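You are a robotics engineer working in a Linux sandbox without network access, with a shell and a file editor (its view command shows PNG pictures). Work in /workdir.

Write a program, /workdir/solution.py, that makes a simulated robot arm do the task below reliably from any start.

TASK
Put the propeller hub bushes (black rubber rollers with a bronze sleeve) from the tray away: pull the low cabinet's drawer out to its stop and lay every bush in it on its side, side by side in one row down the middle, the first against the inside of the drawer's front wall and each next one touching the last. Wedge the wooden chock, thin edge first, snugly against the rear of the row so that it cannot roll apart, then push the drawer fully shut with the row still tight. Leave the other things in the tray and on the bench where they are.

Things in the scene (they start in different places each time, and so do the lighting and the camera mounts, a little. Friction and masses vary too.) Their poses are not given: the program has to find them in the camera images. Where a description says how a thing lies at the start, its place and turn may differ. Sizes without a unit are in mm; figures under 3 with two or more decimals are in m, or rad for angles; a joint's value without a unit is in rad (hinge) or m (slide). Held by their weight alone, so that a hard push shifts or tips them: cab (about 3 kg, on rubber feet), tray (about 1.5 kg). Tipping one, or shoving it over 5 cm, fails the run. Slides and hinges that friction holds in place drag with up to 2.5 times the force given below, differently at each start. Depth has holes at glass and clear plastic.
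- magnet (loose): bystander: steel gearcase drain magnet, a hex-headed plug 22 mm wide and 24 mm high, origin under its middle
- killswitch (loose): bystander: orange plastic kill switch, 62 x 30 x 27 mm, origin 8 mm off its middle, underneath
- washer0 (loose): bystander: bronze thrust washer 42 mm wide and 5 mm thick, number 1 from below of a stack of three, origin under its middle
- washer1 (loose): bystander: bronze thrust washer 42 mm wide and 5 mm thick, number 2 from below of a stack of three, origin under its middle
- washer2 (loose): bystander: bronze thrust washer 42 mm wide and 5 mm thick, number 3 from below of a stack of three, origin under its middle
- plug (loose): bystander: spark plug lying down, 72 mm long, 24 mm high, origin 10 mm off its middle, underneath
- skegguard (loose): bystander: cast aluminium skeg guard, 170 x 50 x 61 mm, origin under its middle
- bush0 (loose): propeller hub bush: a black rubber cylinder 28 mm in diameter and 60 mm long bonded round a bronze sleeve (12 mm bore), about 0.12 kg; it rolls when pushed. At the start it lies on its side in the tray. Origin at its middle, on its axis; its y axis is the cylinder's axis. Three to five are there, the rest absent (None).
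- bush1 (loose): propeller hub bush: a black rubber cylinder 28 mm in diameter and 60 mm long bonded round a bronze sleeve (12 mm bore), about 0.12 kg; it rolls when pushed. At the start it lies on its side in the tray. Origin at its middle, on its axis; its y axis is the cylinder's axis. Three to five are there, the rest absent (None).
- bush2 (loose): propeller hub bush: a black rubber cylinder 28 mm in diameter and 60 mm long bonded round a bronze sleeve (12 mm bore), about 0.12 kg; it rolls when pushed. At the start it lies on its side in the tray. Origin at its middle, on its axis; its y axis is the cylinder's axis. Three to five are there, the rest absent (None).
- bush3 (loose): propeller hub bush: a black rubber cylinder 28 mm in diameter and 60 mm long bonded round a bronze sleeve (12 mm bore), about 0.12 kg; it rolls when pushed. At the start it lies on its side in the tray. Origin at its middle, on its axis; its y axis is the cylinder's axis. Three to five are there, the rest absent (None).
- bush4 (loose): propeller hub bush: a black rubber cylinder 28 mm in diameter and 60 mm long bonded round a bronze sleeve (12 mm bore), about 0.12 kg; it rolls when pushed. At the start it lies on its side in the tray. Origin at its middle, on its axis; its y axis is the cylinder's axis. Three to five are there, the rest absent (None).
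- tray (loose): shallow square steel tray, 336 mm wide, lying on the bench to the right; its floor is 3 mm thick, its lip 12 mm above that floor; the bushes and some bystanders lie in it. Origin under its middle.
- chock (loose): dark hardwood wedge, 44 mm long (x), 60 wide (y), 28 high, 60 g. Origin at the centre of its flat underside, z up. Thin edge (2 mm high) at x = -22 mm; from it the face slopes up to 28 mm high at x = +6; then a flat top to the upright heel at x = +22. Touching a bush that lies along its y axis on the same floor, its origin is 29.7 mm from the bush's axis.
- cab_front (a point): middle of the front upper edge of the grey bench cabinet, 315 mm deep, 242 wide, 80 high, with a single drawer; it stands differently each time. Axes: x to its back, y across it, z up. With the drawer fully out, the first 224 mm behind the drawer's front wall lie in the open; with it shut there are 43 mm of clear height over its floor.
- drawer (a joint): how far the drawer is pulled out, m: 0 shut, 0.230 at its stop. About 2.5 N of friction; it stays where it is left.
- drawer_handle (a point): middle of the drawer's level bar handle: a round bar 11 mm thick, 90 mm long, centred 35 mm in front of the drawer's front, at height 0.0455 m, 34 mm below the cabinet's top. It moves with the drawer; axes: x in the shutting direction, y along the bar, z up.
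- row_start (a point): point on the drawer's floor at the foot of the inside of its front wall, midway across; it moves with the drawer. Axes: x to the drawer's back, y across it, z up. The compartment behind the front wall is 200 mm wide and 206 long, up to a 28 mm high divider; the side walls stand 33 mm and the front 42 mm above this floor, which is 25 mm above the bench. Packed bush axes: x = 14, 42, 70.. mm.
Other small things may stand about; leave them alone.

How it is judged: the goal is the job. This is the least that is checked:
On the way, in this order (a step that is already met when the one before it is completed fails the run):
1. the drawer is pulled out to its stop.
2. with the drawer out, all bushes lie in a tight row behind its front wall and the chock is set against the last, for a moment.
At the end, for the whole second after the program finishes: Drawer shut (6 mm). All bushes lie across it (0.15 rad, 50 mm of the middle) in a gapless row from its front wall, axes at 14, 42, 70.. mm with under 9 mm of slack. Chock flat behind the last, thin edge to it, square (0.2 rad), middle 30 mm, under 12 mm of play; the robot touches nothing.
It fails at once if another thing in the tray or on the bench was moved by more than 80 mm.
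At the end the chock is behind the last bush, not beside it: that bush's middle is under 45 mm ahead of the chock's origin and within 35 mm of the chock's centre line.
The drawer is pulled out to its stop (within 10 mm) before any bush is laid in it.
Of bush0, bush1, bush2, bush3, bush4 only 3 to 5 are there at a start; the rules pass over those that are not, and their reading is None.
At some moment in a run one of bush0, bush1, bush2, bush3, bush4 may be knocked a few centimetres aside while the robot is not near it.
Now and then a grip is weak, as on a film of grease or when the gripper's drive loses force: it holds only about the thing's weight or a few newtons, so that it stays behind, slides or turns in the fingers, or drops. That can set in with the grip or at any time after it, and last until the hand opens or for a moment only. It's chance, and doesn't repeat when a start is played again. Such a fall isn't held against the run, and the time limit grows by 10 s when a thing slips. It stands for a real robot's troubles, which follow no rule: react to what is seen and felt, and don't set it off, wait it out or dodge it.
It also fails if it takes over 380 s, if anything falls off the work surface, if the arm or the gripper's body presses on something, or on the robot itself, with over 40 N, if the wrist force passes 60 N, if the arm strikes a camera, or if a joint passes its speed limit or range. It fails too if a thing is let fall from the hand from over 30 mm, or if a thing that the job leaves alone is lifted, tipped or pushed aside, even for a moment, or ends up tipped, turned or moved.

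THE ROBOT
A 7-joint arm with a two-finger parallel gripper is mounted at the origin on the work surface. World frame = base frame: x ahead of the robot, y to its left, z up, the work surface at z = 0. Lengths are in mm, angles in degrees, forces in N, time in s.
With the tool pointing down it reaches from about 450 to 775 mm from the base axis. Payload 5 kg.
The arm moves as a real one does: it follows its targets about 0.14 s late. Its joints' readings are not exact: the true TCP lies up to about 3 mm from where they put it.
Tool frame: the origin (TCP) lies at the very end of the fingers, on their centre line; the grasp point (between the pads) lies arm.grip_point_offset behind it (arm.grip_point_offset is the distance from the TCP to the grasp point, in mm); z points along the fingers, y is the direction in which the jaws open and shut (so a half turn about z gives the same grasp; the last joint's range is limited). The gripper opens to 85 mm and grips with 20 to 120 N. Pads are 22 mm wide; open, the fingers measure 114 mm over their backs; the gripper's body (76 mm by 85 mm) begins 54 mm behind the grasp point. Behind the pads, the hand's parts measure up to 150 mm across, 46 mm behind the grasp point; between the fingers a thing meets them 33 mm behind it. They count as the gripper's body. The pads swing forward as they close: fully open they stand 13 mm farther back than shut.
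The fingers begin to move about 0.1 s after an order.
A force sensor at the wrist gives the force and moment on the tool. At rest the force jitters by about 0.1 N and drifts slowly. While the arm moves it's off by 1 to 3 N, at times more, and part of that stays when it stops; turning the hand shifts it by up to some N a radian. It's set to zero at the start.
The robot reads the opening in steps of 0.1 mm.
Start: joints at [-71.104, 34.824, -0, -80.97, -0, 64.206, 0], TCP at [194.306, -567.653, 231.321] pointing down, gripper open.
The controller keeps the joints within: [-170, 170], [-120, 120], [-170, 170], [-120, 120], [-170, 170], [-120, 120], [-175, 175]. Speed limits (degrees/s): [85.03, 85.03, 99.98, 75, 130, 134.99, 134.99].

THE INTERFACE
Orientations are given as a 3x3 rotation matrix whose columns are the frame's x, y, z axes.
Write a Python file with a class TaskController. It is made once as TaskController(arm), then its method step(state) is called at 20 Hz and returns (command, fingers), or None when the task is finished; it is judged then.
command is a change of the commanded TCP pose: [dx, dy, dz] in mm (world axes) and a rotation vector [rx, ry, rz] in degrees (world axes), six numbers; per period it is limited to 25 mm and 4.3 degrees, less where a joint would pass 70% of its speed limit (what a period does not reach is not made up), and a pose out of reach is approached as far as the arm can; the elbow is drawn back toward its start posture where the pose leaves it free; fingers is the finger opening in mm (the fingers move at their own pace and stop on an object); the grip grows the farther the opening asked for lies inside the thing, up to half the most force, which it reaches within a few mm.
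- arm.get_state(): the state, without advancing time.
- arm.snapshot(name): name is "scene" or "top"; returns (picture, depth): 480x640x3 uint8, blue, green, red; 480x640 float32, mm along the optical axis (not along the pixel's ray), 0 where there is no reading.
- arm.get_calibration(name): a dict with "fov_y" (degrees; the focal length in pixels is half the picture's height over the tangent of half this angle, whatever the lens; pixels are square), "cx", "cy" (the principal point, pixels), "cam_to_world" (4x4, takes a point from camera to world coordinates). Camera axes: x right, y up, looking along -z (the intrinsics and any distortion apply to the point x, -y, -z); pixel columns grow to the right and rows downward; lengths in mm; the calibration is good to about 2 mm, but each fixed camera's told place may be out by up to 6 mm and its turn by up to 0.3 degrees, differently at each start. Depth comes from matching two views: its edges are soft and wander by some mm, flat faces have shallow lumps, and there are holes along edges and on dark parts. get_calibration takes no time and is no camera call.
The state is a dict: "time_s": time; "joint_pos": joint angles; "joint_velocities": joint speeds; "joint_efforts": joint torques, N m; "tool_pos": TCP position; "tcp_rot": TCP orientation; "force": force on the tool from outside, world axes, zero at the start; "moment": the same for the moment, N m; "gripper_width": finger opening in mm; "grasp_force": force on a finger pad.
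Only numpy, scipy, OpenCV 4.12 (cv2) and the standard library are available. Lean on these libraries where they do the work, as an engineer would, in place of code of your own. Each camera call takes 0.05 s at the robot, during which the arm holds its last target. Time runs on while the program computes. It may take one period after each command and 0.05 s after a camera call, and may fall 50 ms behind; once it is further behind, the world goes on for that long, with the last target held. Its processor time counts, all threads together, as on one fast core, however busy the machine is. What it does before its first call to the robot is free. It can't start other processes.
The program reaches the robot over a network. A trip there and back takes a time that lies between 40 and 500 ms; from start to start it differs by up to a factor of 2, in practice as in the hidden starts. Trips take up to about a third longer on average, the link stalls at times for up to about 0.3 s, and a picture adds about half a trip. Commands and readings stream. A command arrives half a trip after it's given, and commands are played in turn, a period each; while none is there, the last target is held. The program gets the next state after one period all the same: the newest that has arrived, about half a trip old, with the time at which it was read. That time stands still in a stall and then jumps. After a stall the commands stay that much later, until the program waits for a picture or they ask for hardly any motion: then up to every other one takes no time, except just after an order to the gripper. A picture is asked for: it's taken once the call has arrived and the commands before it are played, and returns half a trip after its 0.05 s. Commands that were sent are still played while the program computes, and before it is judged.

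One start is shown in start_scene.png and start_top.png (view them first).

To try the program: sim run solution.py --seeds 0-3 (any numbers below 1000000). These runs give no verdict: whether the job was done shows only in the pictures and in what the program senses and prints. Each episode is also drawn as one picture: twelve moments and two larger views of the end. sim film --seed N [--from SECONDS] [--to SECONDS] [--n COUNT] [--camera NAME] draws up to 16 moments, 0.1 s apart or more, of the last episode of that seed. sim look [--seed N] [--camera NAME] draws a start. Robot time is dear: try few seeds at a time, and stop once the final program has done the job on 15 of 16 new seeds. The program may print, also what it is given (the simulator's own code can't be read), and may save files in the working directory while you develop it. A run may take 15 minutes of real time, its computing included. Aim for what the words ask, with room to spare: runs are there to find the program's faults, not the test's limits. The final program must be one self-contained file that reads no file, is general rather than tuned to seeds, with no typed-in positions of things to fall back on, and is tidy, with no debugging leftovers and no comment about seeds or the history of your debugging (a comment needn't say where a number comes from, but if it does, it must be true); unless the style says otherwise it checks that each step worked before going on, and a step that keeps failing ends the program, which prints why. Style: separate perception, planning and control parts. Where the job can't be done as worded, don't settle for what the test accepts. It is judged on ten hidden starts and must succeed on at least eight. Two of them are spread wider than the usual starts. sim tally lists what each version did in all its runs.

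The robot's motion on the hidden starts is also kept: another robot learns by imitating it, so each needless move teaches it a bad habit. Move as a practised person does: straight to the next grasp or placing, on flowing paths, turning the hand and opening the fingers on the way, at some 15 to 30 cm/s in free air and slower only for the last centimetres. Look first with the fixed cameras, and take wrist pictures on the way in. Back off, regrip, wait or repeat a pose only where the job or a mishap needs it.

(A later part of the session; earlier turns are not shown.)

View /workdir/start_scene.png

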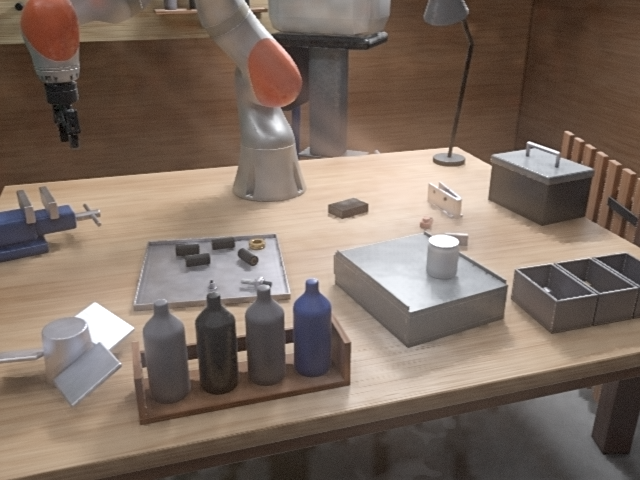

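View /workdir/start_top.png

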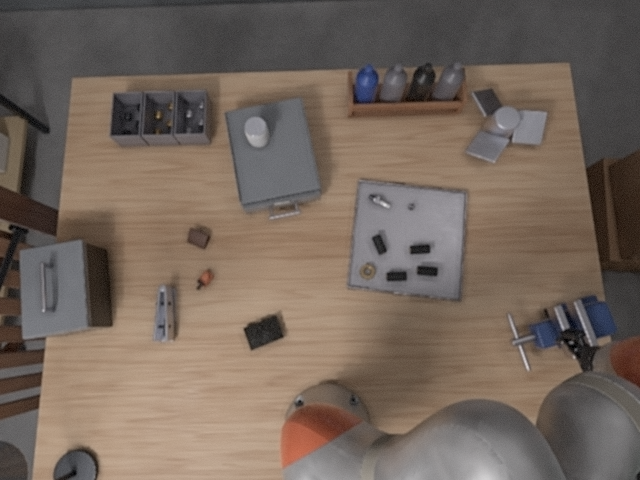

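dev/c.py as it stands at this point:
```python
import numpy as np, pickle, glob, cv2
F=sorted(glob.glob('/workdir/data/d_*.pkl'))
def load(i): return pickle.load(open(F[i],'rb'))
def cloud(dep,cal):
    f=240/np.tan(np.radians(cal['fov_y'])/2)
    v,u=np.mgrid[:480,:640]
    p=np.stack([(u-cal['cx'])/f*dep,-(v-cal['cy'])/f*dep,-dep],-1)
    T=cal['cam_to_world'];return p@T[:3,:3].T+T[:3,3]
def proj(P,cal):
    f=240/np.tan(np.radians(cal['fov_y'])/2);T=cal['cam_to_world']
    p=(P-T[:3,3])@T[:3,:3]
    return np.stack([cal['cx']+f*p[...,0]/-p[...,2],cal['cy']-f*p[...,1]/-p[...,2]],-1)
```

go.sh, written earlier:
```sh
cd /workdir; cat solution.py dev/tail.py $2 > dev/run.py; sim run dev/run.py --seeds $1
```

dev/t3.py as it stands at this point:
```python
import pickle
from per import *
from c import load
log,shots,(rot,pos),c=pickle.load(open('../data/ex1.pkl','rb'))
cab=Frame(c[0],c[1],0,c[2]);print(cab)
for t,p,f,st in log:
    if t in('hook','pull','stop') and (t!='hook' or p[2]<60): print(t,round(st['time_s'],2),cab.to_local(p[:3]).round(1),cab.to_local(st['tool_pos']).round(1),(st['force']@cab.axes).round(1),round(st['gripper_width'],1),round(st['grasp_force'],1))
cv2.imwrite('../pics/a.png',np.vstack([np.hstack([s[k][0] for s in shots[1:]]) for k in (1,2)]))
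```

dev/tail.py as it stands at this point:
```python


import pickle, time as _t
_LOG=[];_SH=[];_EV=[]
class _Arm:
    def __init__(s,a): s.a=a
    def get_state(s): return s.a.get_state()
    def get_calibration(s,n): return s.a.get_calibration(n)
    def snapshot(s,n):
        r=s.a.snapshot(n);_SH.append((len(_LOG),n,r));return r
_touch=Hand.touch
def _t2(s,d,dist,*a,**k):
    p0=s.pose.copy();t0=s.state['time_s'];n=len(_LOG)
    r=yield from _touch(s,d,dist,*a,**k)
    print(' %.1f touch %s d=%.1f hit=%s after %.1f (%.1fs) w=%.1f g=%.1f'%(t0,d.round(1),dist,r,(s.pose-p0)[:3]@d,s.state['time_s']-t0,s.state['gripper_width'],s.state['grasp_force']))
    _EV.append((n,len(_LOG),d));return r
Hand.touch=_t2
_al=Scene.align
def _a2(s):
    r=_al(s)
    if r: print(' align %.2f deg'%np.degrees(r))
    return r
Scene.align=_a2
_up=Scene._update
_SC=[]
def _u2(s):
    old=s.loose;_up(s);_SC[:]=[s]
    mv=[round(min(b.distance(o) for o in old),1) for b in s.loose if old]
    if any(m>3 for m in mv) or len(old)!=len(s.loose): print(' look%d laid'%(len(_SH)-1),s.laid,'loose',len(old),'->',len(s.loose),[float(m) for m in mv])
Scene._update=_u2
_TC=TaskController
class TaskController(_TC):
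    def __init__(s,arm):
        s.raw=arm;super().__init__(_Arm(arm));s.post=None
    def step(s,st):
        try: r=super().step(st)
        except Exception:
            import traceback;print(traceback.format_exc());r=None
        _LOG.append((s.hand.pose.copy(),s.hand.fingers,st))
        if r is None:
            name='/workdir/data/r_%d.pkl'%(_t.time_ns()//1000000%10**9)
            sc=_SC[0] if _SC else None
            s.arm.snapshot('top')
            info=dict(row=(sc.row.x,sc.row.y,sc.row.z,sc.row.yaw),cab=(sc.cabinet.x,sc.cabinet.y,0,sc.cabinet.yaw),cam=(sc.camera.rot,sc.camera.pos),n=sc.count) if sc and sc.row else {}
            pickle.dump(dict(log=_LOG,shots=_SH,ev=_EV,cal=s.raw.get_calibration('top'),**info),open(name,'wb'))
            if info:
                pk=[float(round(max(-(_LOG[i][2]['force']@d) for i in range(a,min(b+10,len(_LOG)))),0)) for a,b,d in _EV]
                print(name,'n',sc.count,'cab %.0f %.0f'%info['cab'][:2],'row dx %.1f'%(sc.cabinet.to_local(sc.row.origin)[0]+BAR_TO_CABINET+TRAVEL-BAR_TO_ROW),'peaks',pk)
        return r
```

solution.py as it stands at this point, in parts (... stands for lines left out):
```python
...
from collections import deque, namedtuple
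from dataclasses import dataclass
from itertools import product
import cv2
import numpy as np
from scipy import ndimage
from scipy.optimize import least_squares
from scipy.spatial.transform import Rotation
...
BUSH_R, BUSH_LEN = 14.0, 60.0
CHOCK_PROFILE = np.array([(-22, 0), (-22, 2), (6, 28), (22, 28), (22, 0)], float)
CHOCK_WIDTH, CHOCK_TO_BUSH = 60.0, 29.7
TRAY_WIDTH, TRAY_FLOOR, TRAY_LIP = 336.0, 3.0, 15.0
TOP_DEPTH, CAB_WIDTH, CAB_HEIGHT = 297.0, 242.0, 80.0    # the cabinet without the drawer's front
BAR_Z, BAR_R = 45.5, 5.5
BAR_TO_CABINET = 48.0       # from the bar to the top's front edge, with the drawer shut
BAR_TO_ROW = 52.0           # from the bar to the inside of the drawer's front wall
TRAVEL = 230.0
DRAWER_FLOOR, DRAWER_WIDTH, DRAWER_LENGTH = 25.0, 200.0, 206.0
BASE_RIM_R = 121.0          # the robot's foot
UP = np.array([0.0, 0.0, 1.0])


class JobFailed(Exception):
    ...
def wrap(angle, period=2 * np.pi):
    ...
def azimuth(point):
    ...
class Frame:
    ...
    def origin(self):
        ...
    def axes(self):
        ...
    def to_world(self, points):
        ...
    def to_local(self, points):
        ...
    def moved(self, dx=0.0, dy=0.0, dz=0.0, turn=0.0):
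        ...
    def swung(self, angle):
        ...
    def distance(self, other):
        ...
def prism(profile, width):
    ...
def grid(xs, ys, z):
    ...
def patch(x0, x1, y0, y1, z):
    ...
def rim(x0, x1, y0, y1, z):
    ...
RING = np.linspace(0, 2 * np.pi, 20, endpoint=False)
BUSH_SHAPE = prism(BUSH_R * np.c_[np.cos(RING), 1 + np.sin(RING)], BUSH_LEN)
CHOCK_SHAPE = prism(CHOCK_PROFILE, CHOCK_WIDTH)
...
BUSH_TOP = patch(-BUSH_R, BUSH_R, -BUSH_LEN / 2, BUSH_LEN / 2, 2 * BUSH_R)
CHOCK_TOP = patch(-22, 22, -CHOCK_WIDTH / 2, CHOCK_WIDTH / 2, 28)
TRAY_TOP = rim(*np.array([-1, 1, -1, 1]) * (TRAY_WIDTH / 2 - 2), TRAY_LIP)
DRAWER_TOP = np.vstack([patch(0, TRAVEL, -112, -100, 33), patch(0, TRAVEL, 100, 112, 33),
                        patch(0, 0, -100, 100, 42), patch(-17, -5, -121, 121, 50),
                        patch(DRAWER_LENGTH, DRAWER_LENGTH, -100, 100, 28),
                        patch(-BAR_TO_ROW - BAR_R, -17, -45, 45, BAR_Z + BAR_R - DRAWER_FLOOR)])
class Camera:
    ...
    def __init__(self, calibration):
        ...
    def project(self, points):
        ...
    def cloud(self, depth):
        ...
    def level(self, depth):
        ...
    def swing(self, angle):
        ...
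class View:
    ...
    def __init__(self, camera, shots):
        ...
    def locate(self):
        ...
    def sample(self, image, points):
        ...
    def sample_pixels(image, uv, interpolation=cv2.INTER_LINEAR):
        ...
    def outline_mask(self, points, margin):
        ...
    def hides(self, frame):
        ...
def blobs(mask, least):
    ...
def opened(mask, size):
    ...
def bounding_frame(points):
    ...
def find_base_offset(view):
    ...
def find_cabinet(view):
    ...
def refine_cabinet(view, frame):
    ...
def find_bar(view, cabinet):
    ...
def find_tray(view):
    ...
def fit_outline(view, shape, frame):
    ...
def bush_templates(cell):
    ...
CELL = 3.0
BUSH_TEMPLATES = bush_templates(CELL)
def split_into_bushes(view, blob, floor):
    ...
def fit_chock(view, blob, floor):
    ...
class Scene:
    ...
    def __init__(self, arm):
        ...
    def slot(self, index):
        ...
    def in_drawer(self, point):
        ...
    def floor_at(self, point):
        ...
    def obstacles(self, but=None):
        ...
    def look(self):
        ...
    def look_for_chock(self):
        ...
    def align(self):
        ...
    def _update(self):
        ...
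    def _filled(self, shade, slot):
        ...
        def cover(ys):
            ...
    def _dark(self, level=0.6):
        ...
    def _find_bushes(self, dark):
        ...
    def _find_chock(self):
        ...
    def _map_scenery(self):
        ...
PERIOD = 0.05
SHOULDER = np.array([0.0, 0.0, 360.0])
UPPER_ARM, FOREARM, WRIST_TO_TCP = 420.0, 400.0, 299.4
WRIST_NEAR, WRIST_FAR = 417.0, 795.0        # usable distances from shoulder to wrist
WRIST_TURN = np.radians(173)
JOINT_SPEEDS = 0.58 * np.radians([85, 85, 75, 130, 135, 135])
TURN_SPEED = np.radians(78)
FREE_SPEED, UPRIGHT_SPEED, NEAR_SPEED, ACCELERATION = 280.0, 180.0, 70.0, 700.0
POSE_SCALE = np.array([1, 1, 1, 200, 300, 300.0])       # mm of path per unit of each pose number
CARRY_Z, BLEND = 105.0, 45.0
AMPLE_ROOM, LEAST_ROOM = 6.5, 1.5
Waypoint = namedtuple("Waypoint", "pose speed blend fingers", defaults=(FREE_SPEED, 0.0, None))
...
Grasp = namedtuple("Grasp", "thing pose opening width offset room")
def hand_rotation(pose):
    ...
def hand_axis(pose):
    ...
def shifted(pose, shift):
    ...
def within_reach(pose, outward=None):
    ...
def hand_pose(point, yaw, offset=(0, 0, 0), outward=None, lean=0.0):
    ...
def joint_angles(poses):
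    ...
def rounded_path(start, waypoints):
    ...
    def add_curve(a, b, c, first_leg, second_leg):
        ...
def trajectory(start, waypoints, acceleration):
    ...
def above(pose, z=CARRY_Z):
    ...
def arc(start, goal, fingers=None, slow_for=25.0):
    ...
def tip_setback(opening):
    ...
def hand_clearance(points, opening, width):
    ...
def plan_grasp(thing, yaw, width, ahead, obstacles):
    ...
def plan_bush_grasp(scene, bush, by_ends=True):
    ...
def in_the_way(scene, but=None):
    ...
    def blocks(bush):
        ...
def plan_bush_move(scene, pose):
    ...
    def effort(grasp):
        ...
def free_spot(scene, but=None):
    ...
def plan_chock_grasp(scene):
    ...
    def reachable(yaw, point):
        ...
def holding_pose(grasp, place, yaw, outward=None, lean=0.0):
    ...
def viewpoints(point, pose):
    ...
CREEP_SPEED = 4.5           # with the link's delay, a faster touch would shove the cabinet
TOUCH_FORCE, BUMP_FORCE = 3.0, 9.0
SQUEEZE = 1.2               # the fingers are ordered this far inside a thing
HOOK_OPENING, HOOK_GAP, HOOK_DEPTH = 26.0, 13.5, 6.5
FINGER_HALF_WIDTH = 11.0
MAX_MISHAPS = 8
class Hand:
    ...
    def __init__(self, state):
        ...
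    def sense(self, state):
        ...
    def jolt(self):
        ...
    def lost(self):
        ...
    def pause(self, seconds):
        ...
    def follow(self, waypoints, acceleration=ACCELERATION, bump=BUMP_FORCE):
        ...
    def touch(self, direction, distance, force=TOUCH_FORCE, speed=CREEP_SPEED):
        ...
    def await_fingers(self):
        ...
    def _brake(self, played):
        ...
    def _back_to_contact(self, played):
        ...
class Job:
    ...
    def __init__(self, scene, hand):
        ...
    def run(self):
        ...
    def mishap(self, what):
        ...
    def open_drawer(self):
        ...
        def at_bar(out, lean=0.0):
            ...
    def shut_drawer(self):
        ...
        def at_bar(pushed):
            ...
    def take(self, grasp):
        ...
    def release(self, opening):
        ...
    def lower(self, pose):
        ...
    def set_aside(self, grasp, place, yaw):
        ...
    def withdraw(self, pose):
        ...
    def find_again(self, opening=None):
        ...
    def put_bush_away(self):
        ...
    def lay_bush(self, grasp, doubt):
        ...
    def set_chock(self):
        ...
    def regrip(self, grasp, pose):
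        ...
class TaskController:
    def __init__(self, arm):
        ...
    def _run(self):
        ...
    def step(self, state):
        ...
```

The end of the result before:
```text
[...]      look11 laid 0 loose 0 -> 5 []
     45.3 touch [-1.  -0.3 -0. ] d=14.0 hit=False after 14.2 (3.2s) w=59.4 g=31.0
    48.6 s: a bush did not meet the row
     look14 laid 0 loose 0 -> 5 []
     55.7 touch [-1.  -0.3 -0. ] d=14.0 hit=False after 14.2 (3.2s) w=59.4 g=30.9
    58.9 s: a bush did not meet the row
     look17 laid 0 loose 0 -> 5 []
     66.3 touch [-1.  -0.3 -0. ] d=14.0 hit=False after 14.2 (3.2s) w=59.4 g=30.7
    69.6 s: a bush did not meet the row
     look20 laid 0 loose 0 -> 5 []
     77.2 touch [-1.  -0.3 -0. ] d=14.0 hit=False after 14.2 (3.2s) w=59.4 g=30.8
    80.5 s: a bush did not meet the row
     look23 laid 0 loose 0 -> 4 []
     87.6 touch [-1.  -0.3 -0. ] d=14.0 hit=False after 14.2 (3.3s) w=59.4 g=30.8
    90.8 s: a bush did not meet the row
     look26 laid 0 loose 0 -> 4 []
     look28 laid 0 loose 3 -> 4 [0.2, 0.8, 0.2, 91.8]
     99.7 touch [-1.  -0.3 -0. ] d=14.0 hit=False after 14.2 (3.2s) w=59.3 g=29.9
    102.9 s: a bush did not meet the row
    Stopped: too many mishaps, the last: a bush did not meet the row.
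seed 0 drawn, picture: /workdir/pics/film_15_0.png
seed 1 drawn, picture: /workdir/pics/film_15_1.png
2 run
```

```bash
cd /workdir; ls -la data | tail -3; rm data/r_*; sim film --seed 0 --from 12 --to 20 --n 8; python3 - <<'E'
import pickle,cv2,numpy as np,sys
sys.path.insert(0,'dev')
from solution import *
from c import load
log,shots,(rot,pos),c=pickle.load(open('data/ex1.pkl','rb'))
cam=Camera(load(2)['top_cal']);cam.rot,cam.pos=rot,pos
v=View(cam,[shots[-1][1]]);cab=Frame(c[0],c[1],0,c[2])
ims=[v.sample(shots[-1][1][0],cab.to_world(grid(np.arange(30,-310,-.4),np.arange(140,-140,-.4),z))) for z in (25,67)]
for im in ims:
  for x in range(-300,30,20): cv2.putText(im,'- %d'%x,(0,int((30-x)/.4)+4),0,.5,(0,0,255))
cv2.imwrite('pics/a.png',np.hstack(ims))
E
```

View /workdir/pics/a.png

View /workdir/pics/film_15_0.png

```text
-rw-r--r-- 1 agent agent 17924747 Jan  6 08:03 ex1.pkl
-rw-r--r-- 1 agent agent 67108864 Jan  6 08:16 r_223383931.pkl
-rw-r--r-- 1 agent agent 67108864 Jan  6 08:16 r_223414534.pkl
picture: /workdir/pics/part_0_0.png
```

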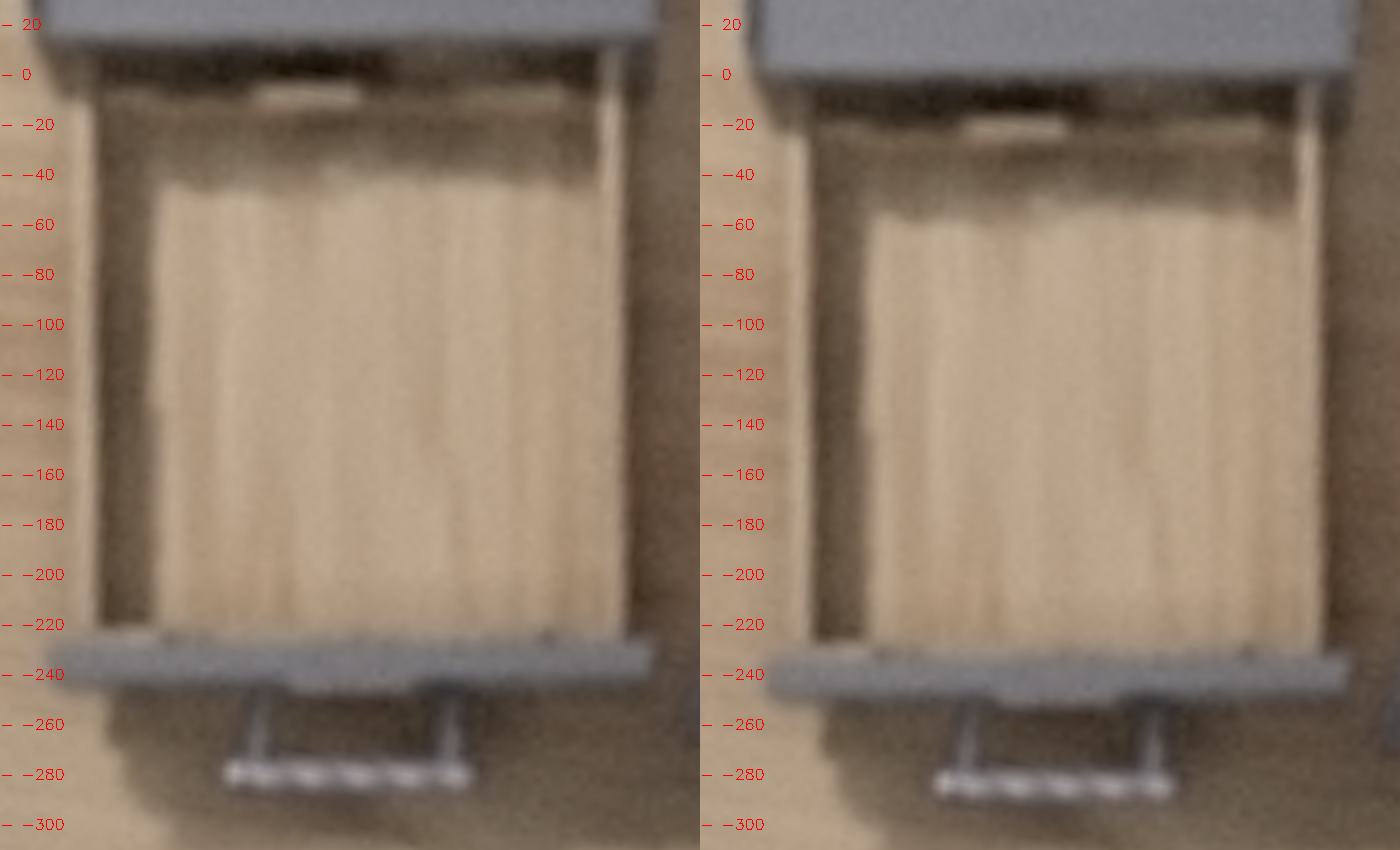

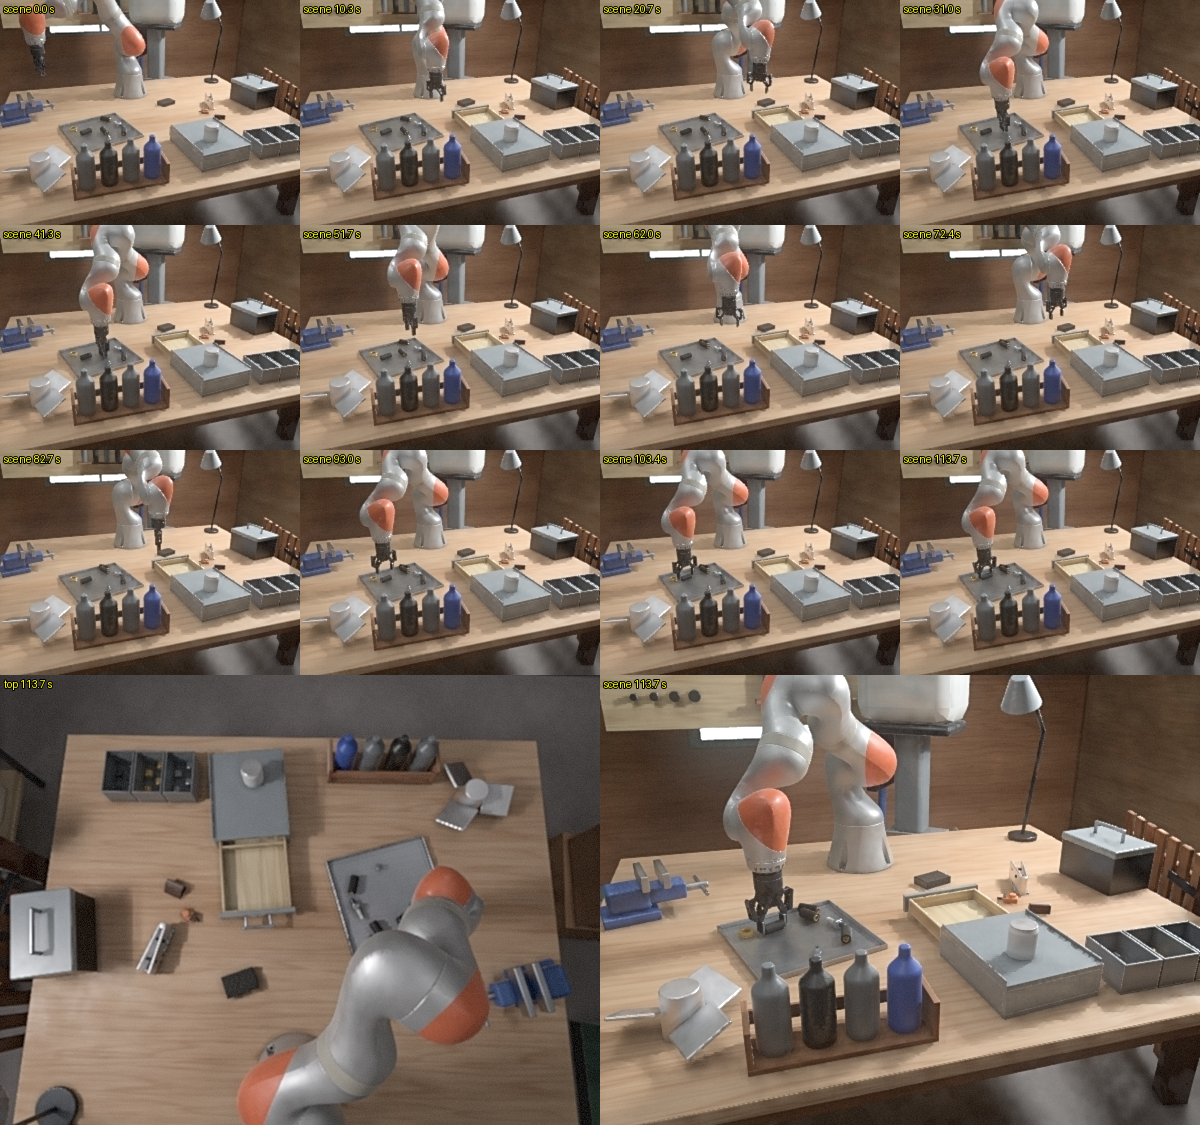

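```bash
cd /workdir; sed -i 's/^BAR_TO_ROW = 52.0/BAR_TO_ROW = 51.0/' solution.py
python3 - <<'E'
s=open('dev/tail.py').read()
s=s.replace("_SH.append((len(_LOG),n,r))","_SH.append((len(_LOG),n,(r[0],(r[1]*10).astype('u2'))))").replace("shots=_SH,","shots=_SH[:38],")
open('dev/tail.py','w').write(s)
open('dev/m0.py','w').write("\nMAX_MISHAPS=0\n")
open('dev/lg.py','w').write('''
import sys,pickle,glob;sys.path.insert(0,'/workdir')
from solution import *
np.set_printoptions(suppress=True,linewidth=200)
def get(k): return pickle.load(open(sorted(glob.glob('/workdir/data/r_*%s*'%k))[-1],'rb'))
if __name__=='__main__':
  d=get(sys.argv[1]);row=Frame(*d['row'])
  for p,f,st in d['log'][::int(sys.argv[4]) if len(sys.argv)>4 else 1]:
    if float(sys.argv[2])<=st['time_s']<=float(sys.argv[3]):
        print('%.2f'%st['time_s'],row.to_local(p[:3]).round(1),np.degrees(p[3:]).round(0),row.to_local(st['tool_pos']).round(1),'F',(st['force']@row.axes).round(1),'%.1f %.1f g%.1f'%(f,st['gripper_width'],st['grasp_force']))
''')
E
bash dev/go.sh 0 dev/m0.py; python3 dev/lg.py '' 10.5 13.6
```

```text
seed 0: ran (35.56 s, 0.23 s of it while the program computed)
  peaks (forces smoothed over 0.04 s; joint_speed as a share of its limit): {'wrist_N': 21.48, 'joint_speed': 0.54}
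  printed:
     7.0 touch [-1.  -0.1 -0. ] d=12.0 hit=True after 3.6 (1.3s) w=13.5 g=4.3
     15.0 touch [-1.  -0.1 -0. ] d=14.0 hit=True after 5.7 (1.7s) w=59.5 g=23.0
     23.4 touch [-1.  -0.1 -0. ] d=14.0 hit=True after 3.0 (1.1s) w=59.4 g=31.4
     look7 laid 2 loose 2 -> 2 [0.9, 4.1]
     look8 laid 2 loose 2 -> 2 [0.6, 5.1]
     30.1 touch [-1.  -0.1 -0. ] d=14.0 hit=False after 14.2 (3.6s) w=59.4 g=31.3
    33.7 s: a bush did not meet the row
    Stopped: too many mishaps, the last: a bush did not meet the row.
    /workdir/data/r_223516019.pkl n 4 cab 715 150 row dx 2.2 peaks [11.0, 5.0, -0.0, 1.0]
seed 0 drawn, picture: /workdir/pics/film_16_0.png
1 run
10.53 [-104.9 -355.    64.3] [-40.   0.   0.] [ -91.1 -268.5   80. ] F [-0.8 -0.3  1.1] 76.0 76.0 g0.0
10.57 [-105.5 -358.8   56.2] [-40.   0.   0.] [ -93.1 -282.3   80. ] F [-1.3 -0.4  1. ] 76.0 76.0 g0.0
10.63 [-105.8 -361.    47.5] [-39.   0.   0.] [ -95.6 -298.3   79.9] F [ 0.  -2.1  0.3] 76.0 76.0 g0.0
10.68 [-105.9 -361.8   38.6] [-39.   0.   0.] [ -97.3 -309.5   79.7] F [-0.8 -1.4  2.8] 76.0 76.0 g0.0
10.72 [-105.9 -361.9   29.6] [-39.   0.   0.] [ -99.2 -322.2   78.5] F [-0.5 -2.   1.8] 76.0 76.0 g0.0
10.78 [-105.9 -361.9   20.7] [-39.   0.   0.] [-100.9 -333.4   75.8] F [-3.  -2.8  2.1] 76.0 76.0 g0.0
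10.82 [-105.9 -361.9   13.2] [-39.   0.   0.] [-102.4 -342.5   71.5] F [-2.2 -3.2  0.8] 76.0 76.0 g0.0
10.88 [-105.9 -361.9    7.4] [-39.   0.   0.] [-103.6 -349.6   65.6] F [-2.3 -2.5  1. ] 76.0 76.0 g0.0
10.93 [-105.9 -361.9    3.4] [-39.   0.   0.] [-104.5 -354.6   58.6] F [-1.3 -2.6  0.2] 76.0 76.0 g0.0
10.98 [-105.9 -361.9   -0.1] [-39.   0.   0.] [-105.1 -358.3   49.4] F [-1.5 -1.5  0.4] 76.0 76.0 g0.0
11.03 [-105.9 -361.9   -3.6] [-39.   0.   0.] [-105.4 -360.    40.9] F [-1.3 -1.5  0.7] 76.0 76.0 g0.0
11.08 [-105.9 -361.9   -7.1] [-39.   0.   0.] [-105.6 -361.    32.3] F [-1.7 -1.  -1.2] 76.0 76.0 g0.0
11.13 [-105.9 -361.9  -10.6] [-39.   0.   0.] [-105.7 -361.4   24.2] F [-2.1 -0.7 -0.4] 76.0 76.0 g0.0
11.18 [-105.9 -361.9  -14.1] [-39.   0.   0.] [-105.8 -361.6   18.1] F [-2.8  0.5 -1.5] 76.0 76.0 g0.0
11.22 [-105.9 -361.9  -17.5] [-39.   0.   0.] [-105.9 -361.7   12. ] F [-1.6  0.4 -0.8] 76.0 76.0 g0.0
11.28 [-105.9 -361.9  -20.1] [-39.   0.   0.] [-105.9 -361.8    6.9] F [-2.2  0.2 -0.1] 76.0 76.0 g0.0
11.32 [-105.9 -361.9  -21. ] [-39.   0.   0.] [-105.9 -361.8    2.5] F [-2.5 -0.3 -0.2] 76.0 76.0 g0.0
11.38 [-105.9 -361.9  -21. ] [-39.   0.   0.] [-105.9 -361.8   -1.4] F [-1.7 -0.5 -0.2] 58.8 76.0 g0.0
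11.43 [-105.9 -361.9  -21. ] [-39.   0.   0.] [-105.9 -361.9   -5.7] F [-1.5 -0.5 -0.9] 58.8 76.0 g0.0
11.48 [-105.9 -361.9  -21. ] [-39.   0.   0.] [-105.9 -361.9   -9.3] F [-1.6  0.2 -0.9] 58.8 76.0 g0.0
11.86 [-105.9 -361.9  -21. ] [-39.   0.   0.] [-105.9 -361.9  -20.6] F [-4.7  2.5 19.1] 58.8 59.4 g30.2
11.91 [-105.9 -361.9  -20.1] [-39.   0.   0.] [-105.9 -361.9  -20.6] F [-5.2  2.6 20.6] 58.8 59.4 g30.3
11.95 [-105.9 -361.9  -17.5] [-39.   0.   0.] [-105.9 -361.9  -20.6] F [-5.2  2.8 21.2] 58.8 59.4 g30.3
12.01 [-105.9 -361.9  -13.2] [-39.   0.   0.] [-105.8 -361.9  -20.8] F [-1.1  0.2  3.3] 58.8 59.4 g30.8
12.05 [-105.9 -361.9   -7.2] [-39.   0.   0.] [-105.8 -361.9  -20.9] F [-1.   0.8  3.2] 58.8 59.4 g30.9
12.10 [-105.9 -361.9    0.6] [-39.   0.   0.] [-105.8 -361.9  -20.9] F [-1.3  0.1  3.1] 58.8 59.4 g31.0
12.16 [-105.9 -361.9    9.5] [-39.   0.   0.] [-105.9 -361.9  -20.8] F [-0.9 -0.2 -1.1] 58.8 59.4 g30.6
12.20 [-105.9 -361.9   18.5] [-39.   0.   0.] [-106.  -361.9  -20.5] F [-1.5 -0.2 -1.6] 58.8 59.4 g30.5
12.25 [-105.9 -361.9   27.4] [-39.   0.   0.] [-106.  -361.8  -19.2] F [-1.5  0.6 -2.2] 58.8 59.4 g26.6
12.30 [-105.9 -361.9   36.3] [-39.   0.   0.] [-106.1 -361.8  -16.6] F [-1.9  0.4 -2.7] 58.8 59.5 g23.3
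12.36 [-105.7 -361.3   45.3] [-39.   0.   0.] [-106.1 -361.8  -12.1] F [-1.1  0.6 -3. ] 58.8 59.5 g22.6
12.41 [-105.1 -359.6   54. ] [-39.   0.   0.] [-106.1 -361.8   -6.7] F [-2.3  0.9 -2.8] 58.8 59.5 g22.6
12.46 [-103.9 -356.5   62.3] [-39.   0.   0.] [-106.  -361.9    0.2] F [-2.4  0.9 -1.4] 58.8 59.5 g22.6
12.50 [-102.  -351.5   69.4] [-38.   0.   0.] [-106.  -361.9    6.6] F [-1.9  1.2 -2.1] 58.8 59.5 g22.5
12.56 [ -99.2 -344.2   75.2] [-37.   0.   0.] [-105.9 -362.    16.3] F [-1.3  1.4 -1.4] 58.8 59.5 g22.5
12.61 [ -95.5 -334.3   78.9] [-36.   0.   0.] [-105.8 -361.9   24.9] F [-2.1  1.3 -1.2] 58.8 59.5 g22.5
12.65 [ -91.  -322.5   80. ] [-34.   1.   0.] [-105.7 -361.8   32.2] F [-1.7 -0.1 -0.9] 58.8 59.5 g22.5
12.70 [ -86.  -309.5   80. ] [-33.   1.   0.] [-105.4 -361.    40.9] F [-2.5 -2.  -1.1] 58.8 59.5 g22.6
12.75 [ -81.1 -296.5   80. ] [-31.   1.   0.] [-104.8 -359.4   49.5] F [-3.4 -1.6 -0. ] 58.8 59.5 g22.6
12.80 [ -76.2 -283.5   80. ] [-30.   1.   0.] [-103.6 -356.5   57.6] F [-3.  -1.1 -0.5] 58.8 59.5 g22.6
12.85 [ -71.2 -270.5   80. ] [-28.   1.   0.] [-101.8 -351.9   64.8] F [-3.3 -1.8  0.1] 58.8 59.5 g22.6
12.90 [ -66.3 -257.5   80. ] [-26.   2.   0.] [ -99.3 -345.2   70.6] F [-2.8 -1.8 -0.3] 58.8 59.5 g22.6
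12.95 [ -61.3 -244.5   80. ] [-25.   2.   0.] [ -95.9 -336.5   74.7] F [-2.6 -2.6  1.2] 58.8 59.5 g22.6
13.00 [ -56.4 -231.5   80. ] [-23.   2.   0.] [ -91.8 -326.1   77.2] F [-2.2 -2.6  0. ] 58.8 59.5 g22.6
13.06 [ -51.5 -218.4   80. ] [-21.   2.   0.] [ -86.6 -312.4   78.7] F [-2.1 -0.4 -0.1] 58.8 59.5 g22.6
13.10 [ -46.5 -205.4   80. ] [-20.   2.   0.] [ -82.6 -302.2   79.2] F [-1.4  0.6 -1.3] 58.8 59.5 g22.6
13.16 [ -41.6 -192.4   80. ] [-18.   3.   0.] [ -77.  -287.4   79.6] F [-1.4 -0.5 -0.2] 58.8 59.5 g22.6
13.20 [ -36.6 -179.4   80. ] [-17.   3.   0.] [ -73.  -276.7   79.8] F [-2.6 -0.1 -0.2] 58.8 59.5 g22.6
13.26 [ -31.7 -166.4   80. ] [-15.   3.   0.] [ -67.2 -261.7   79.9] F [-2.4  0.7 -0.9] 58.8 59.5 g22.6
13.30 [ -26.8 -153.4   80. ] [-13.   3.   0.] [ -63.1 -250.9   79.9] F [-0.8 -0.5 -2.1] 58.8 59.5 g22.6
13.35 [ -21.8 -140.4   80. ] [-12.   3.   0.] [ -58.2 -237.9   79.9] F [-1.  -0.6 -0.7] 58.8 59.5 g22.6
13.40 [ -16.9 -127.4   80. ] [-10.   4.   0.] [ -53.3 -224.9   79.9] F [-1.5 -0.5 -1.5] 58.8 59.5 g22.6
13.46 [ -11.9 -114.4   80. ] [-9.  4.  0.] [ -47.5 -209.8   80. ] F [-2.4  0.3  0.7] 58.8 59.5 g22.6
13.51 [  -7.  -101.4   80. ] [-7.  4.  0.] [ -42.6 -196.8   80. ] F [-2.8  0.8 -1.6] 58.8 59.5 g22.6
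13.56 [ -2.1 -88.4  80. ] [-5.  4.  0.] [ -37.7 -183.8   80. ] F [-3.1 -0.1 -1.4] 58.8 59.5 g22.6
13.60 [  2.9 -75.4  80. ] [-4.  5.  0.] [ -33.5 -173.    80. ] F [-2.9 -0.  -2.7] 58.8 59.5 g22.6
```

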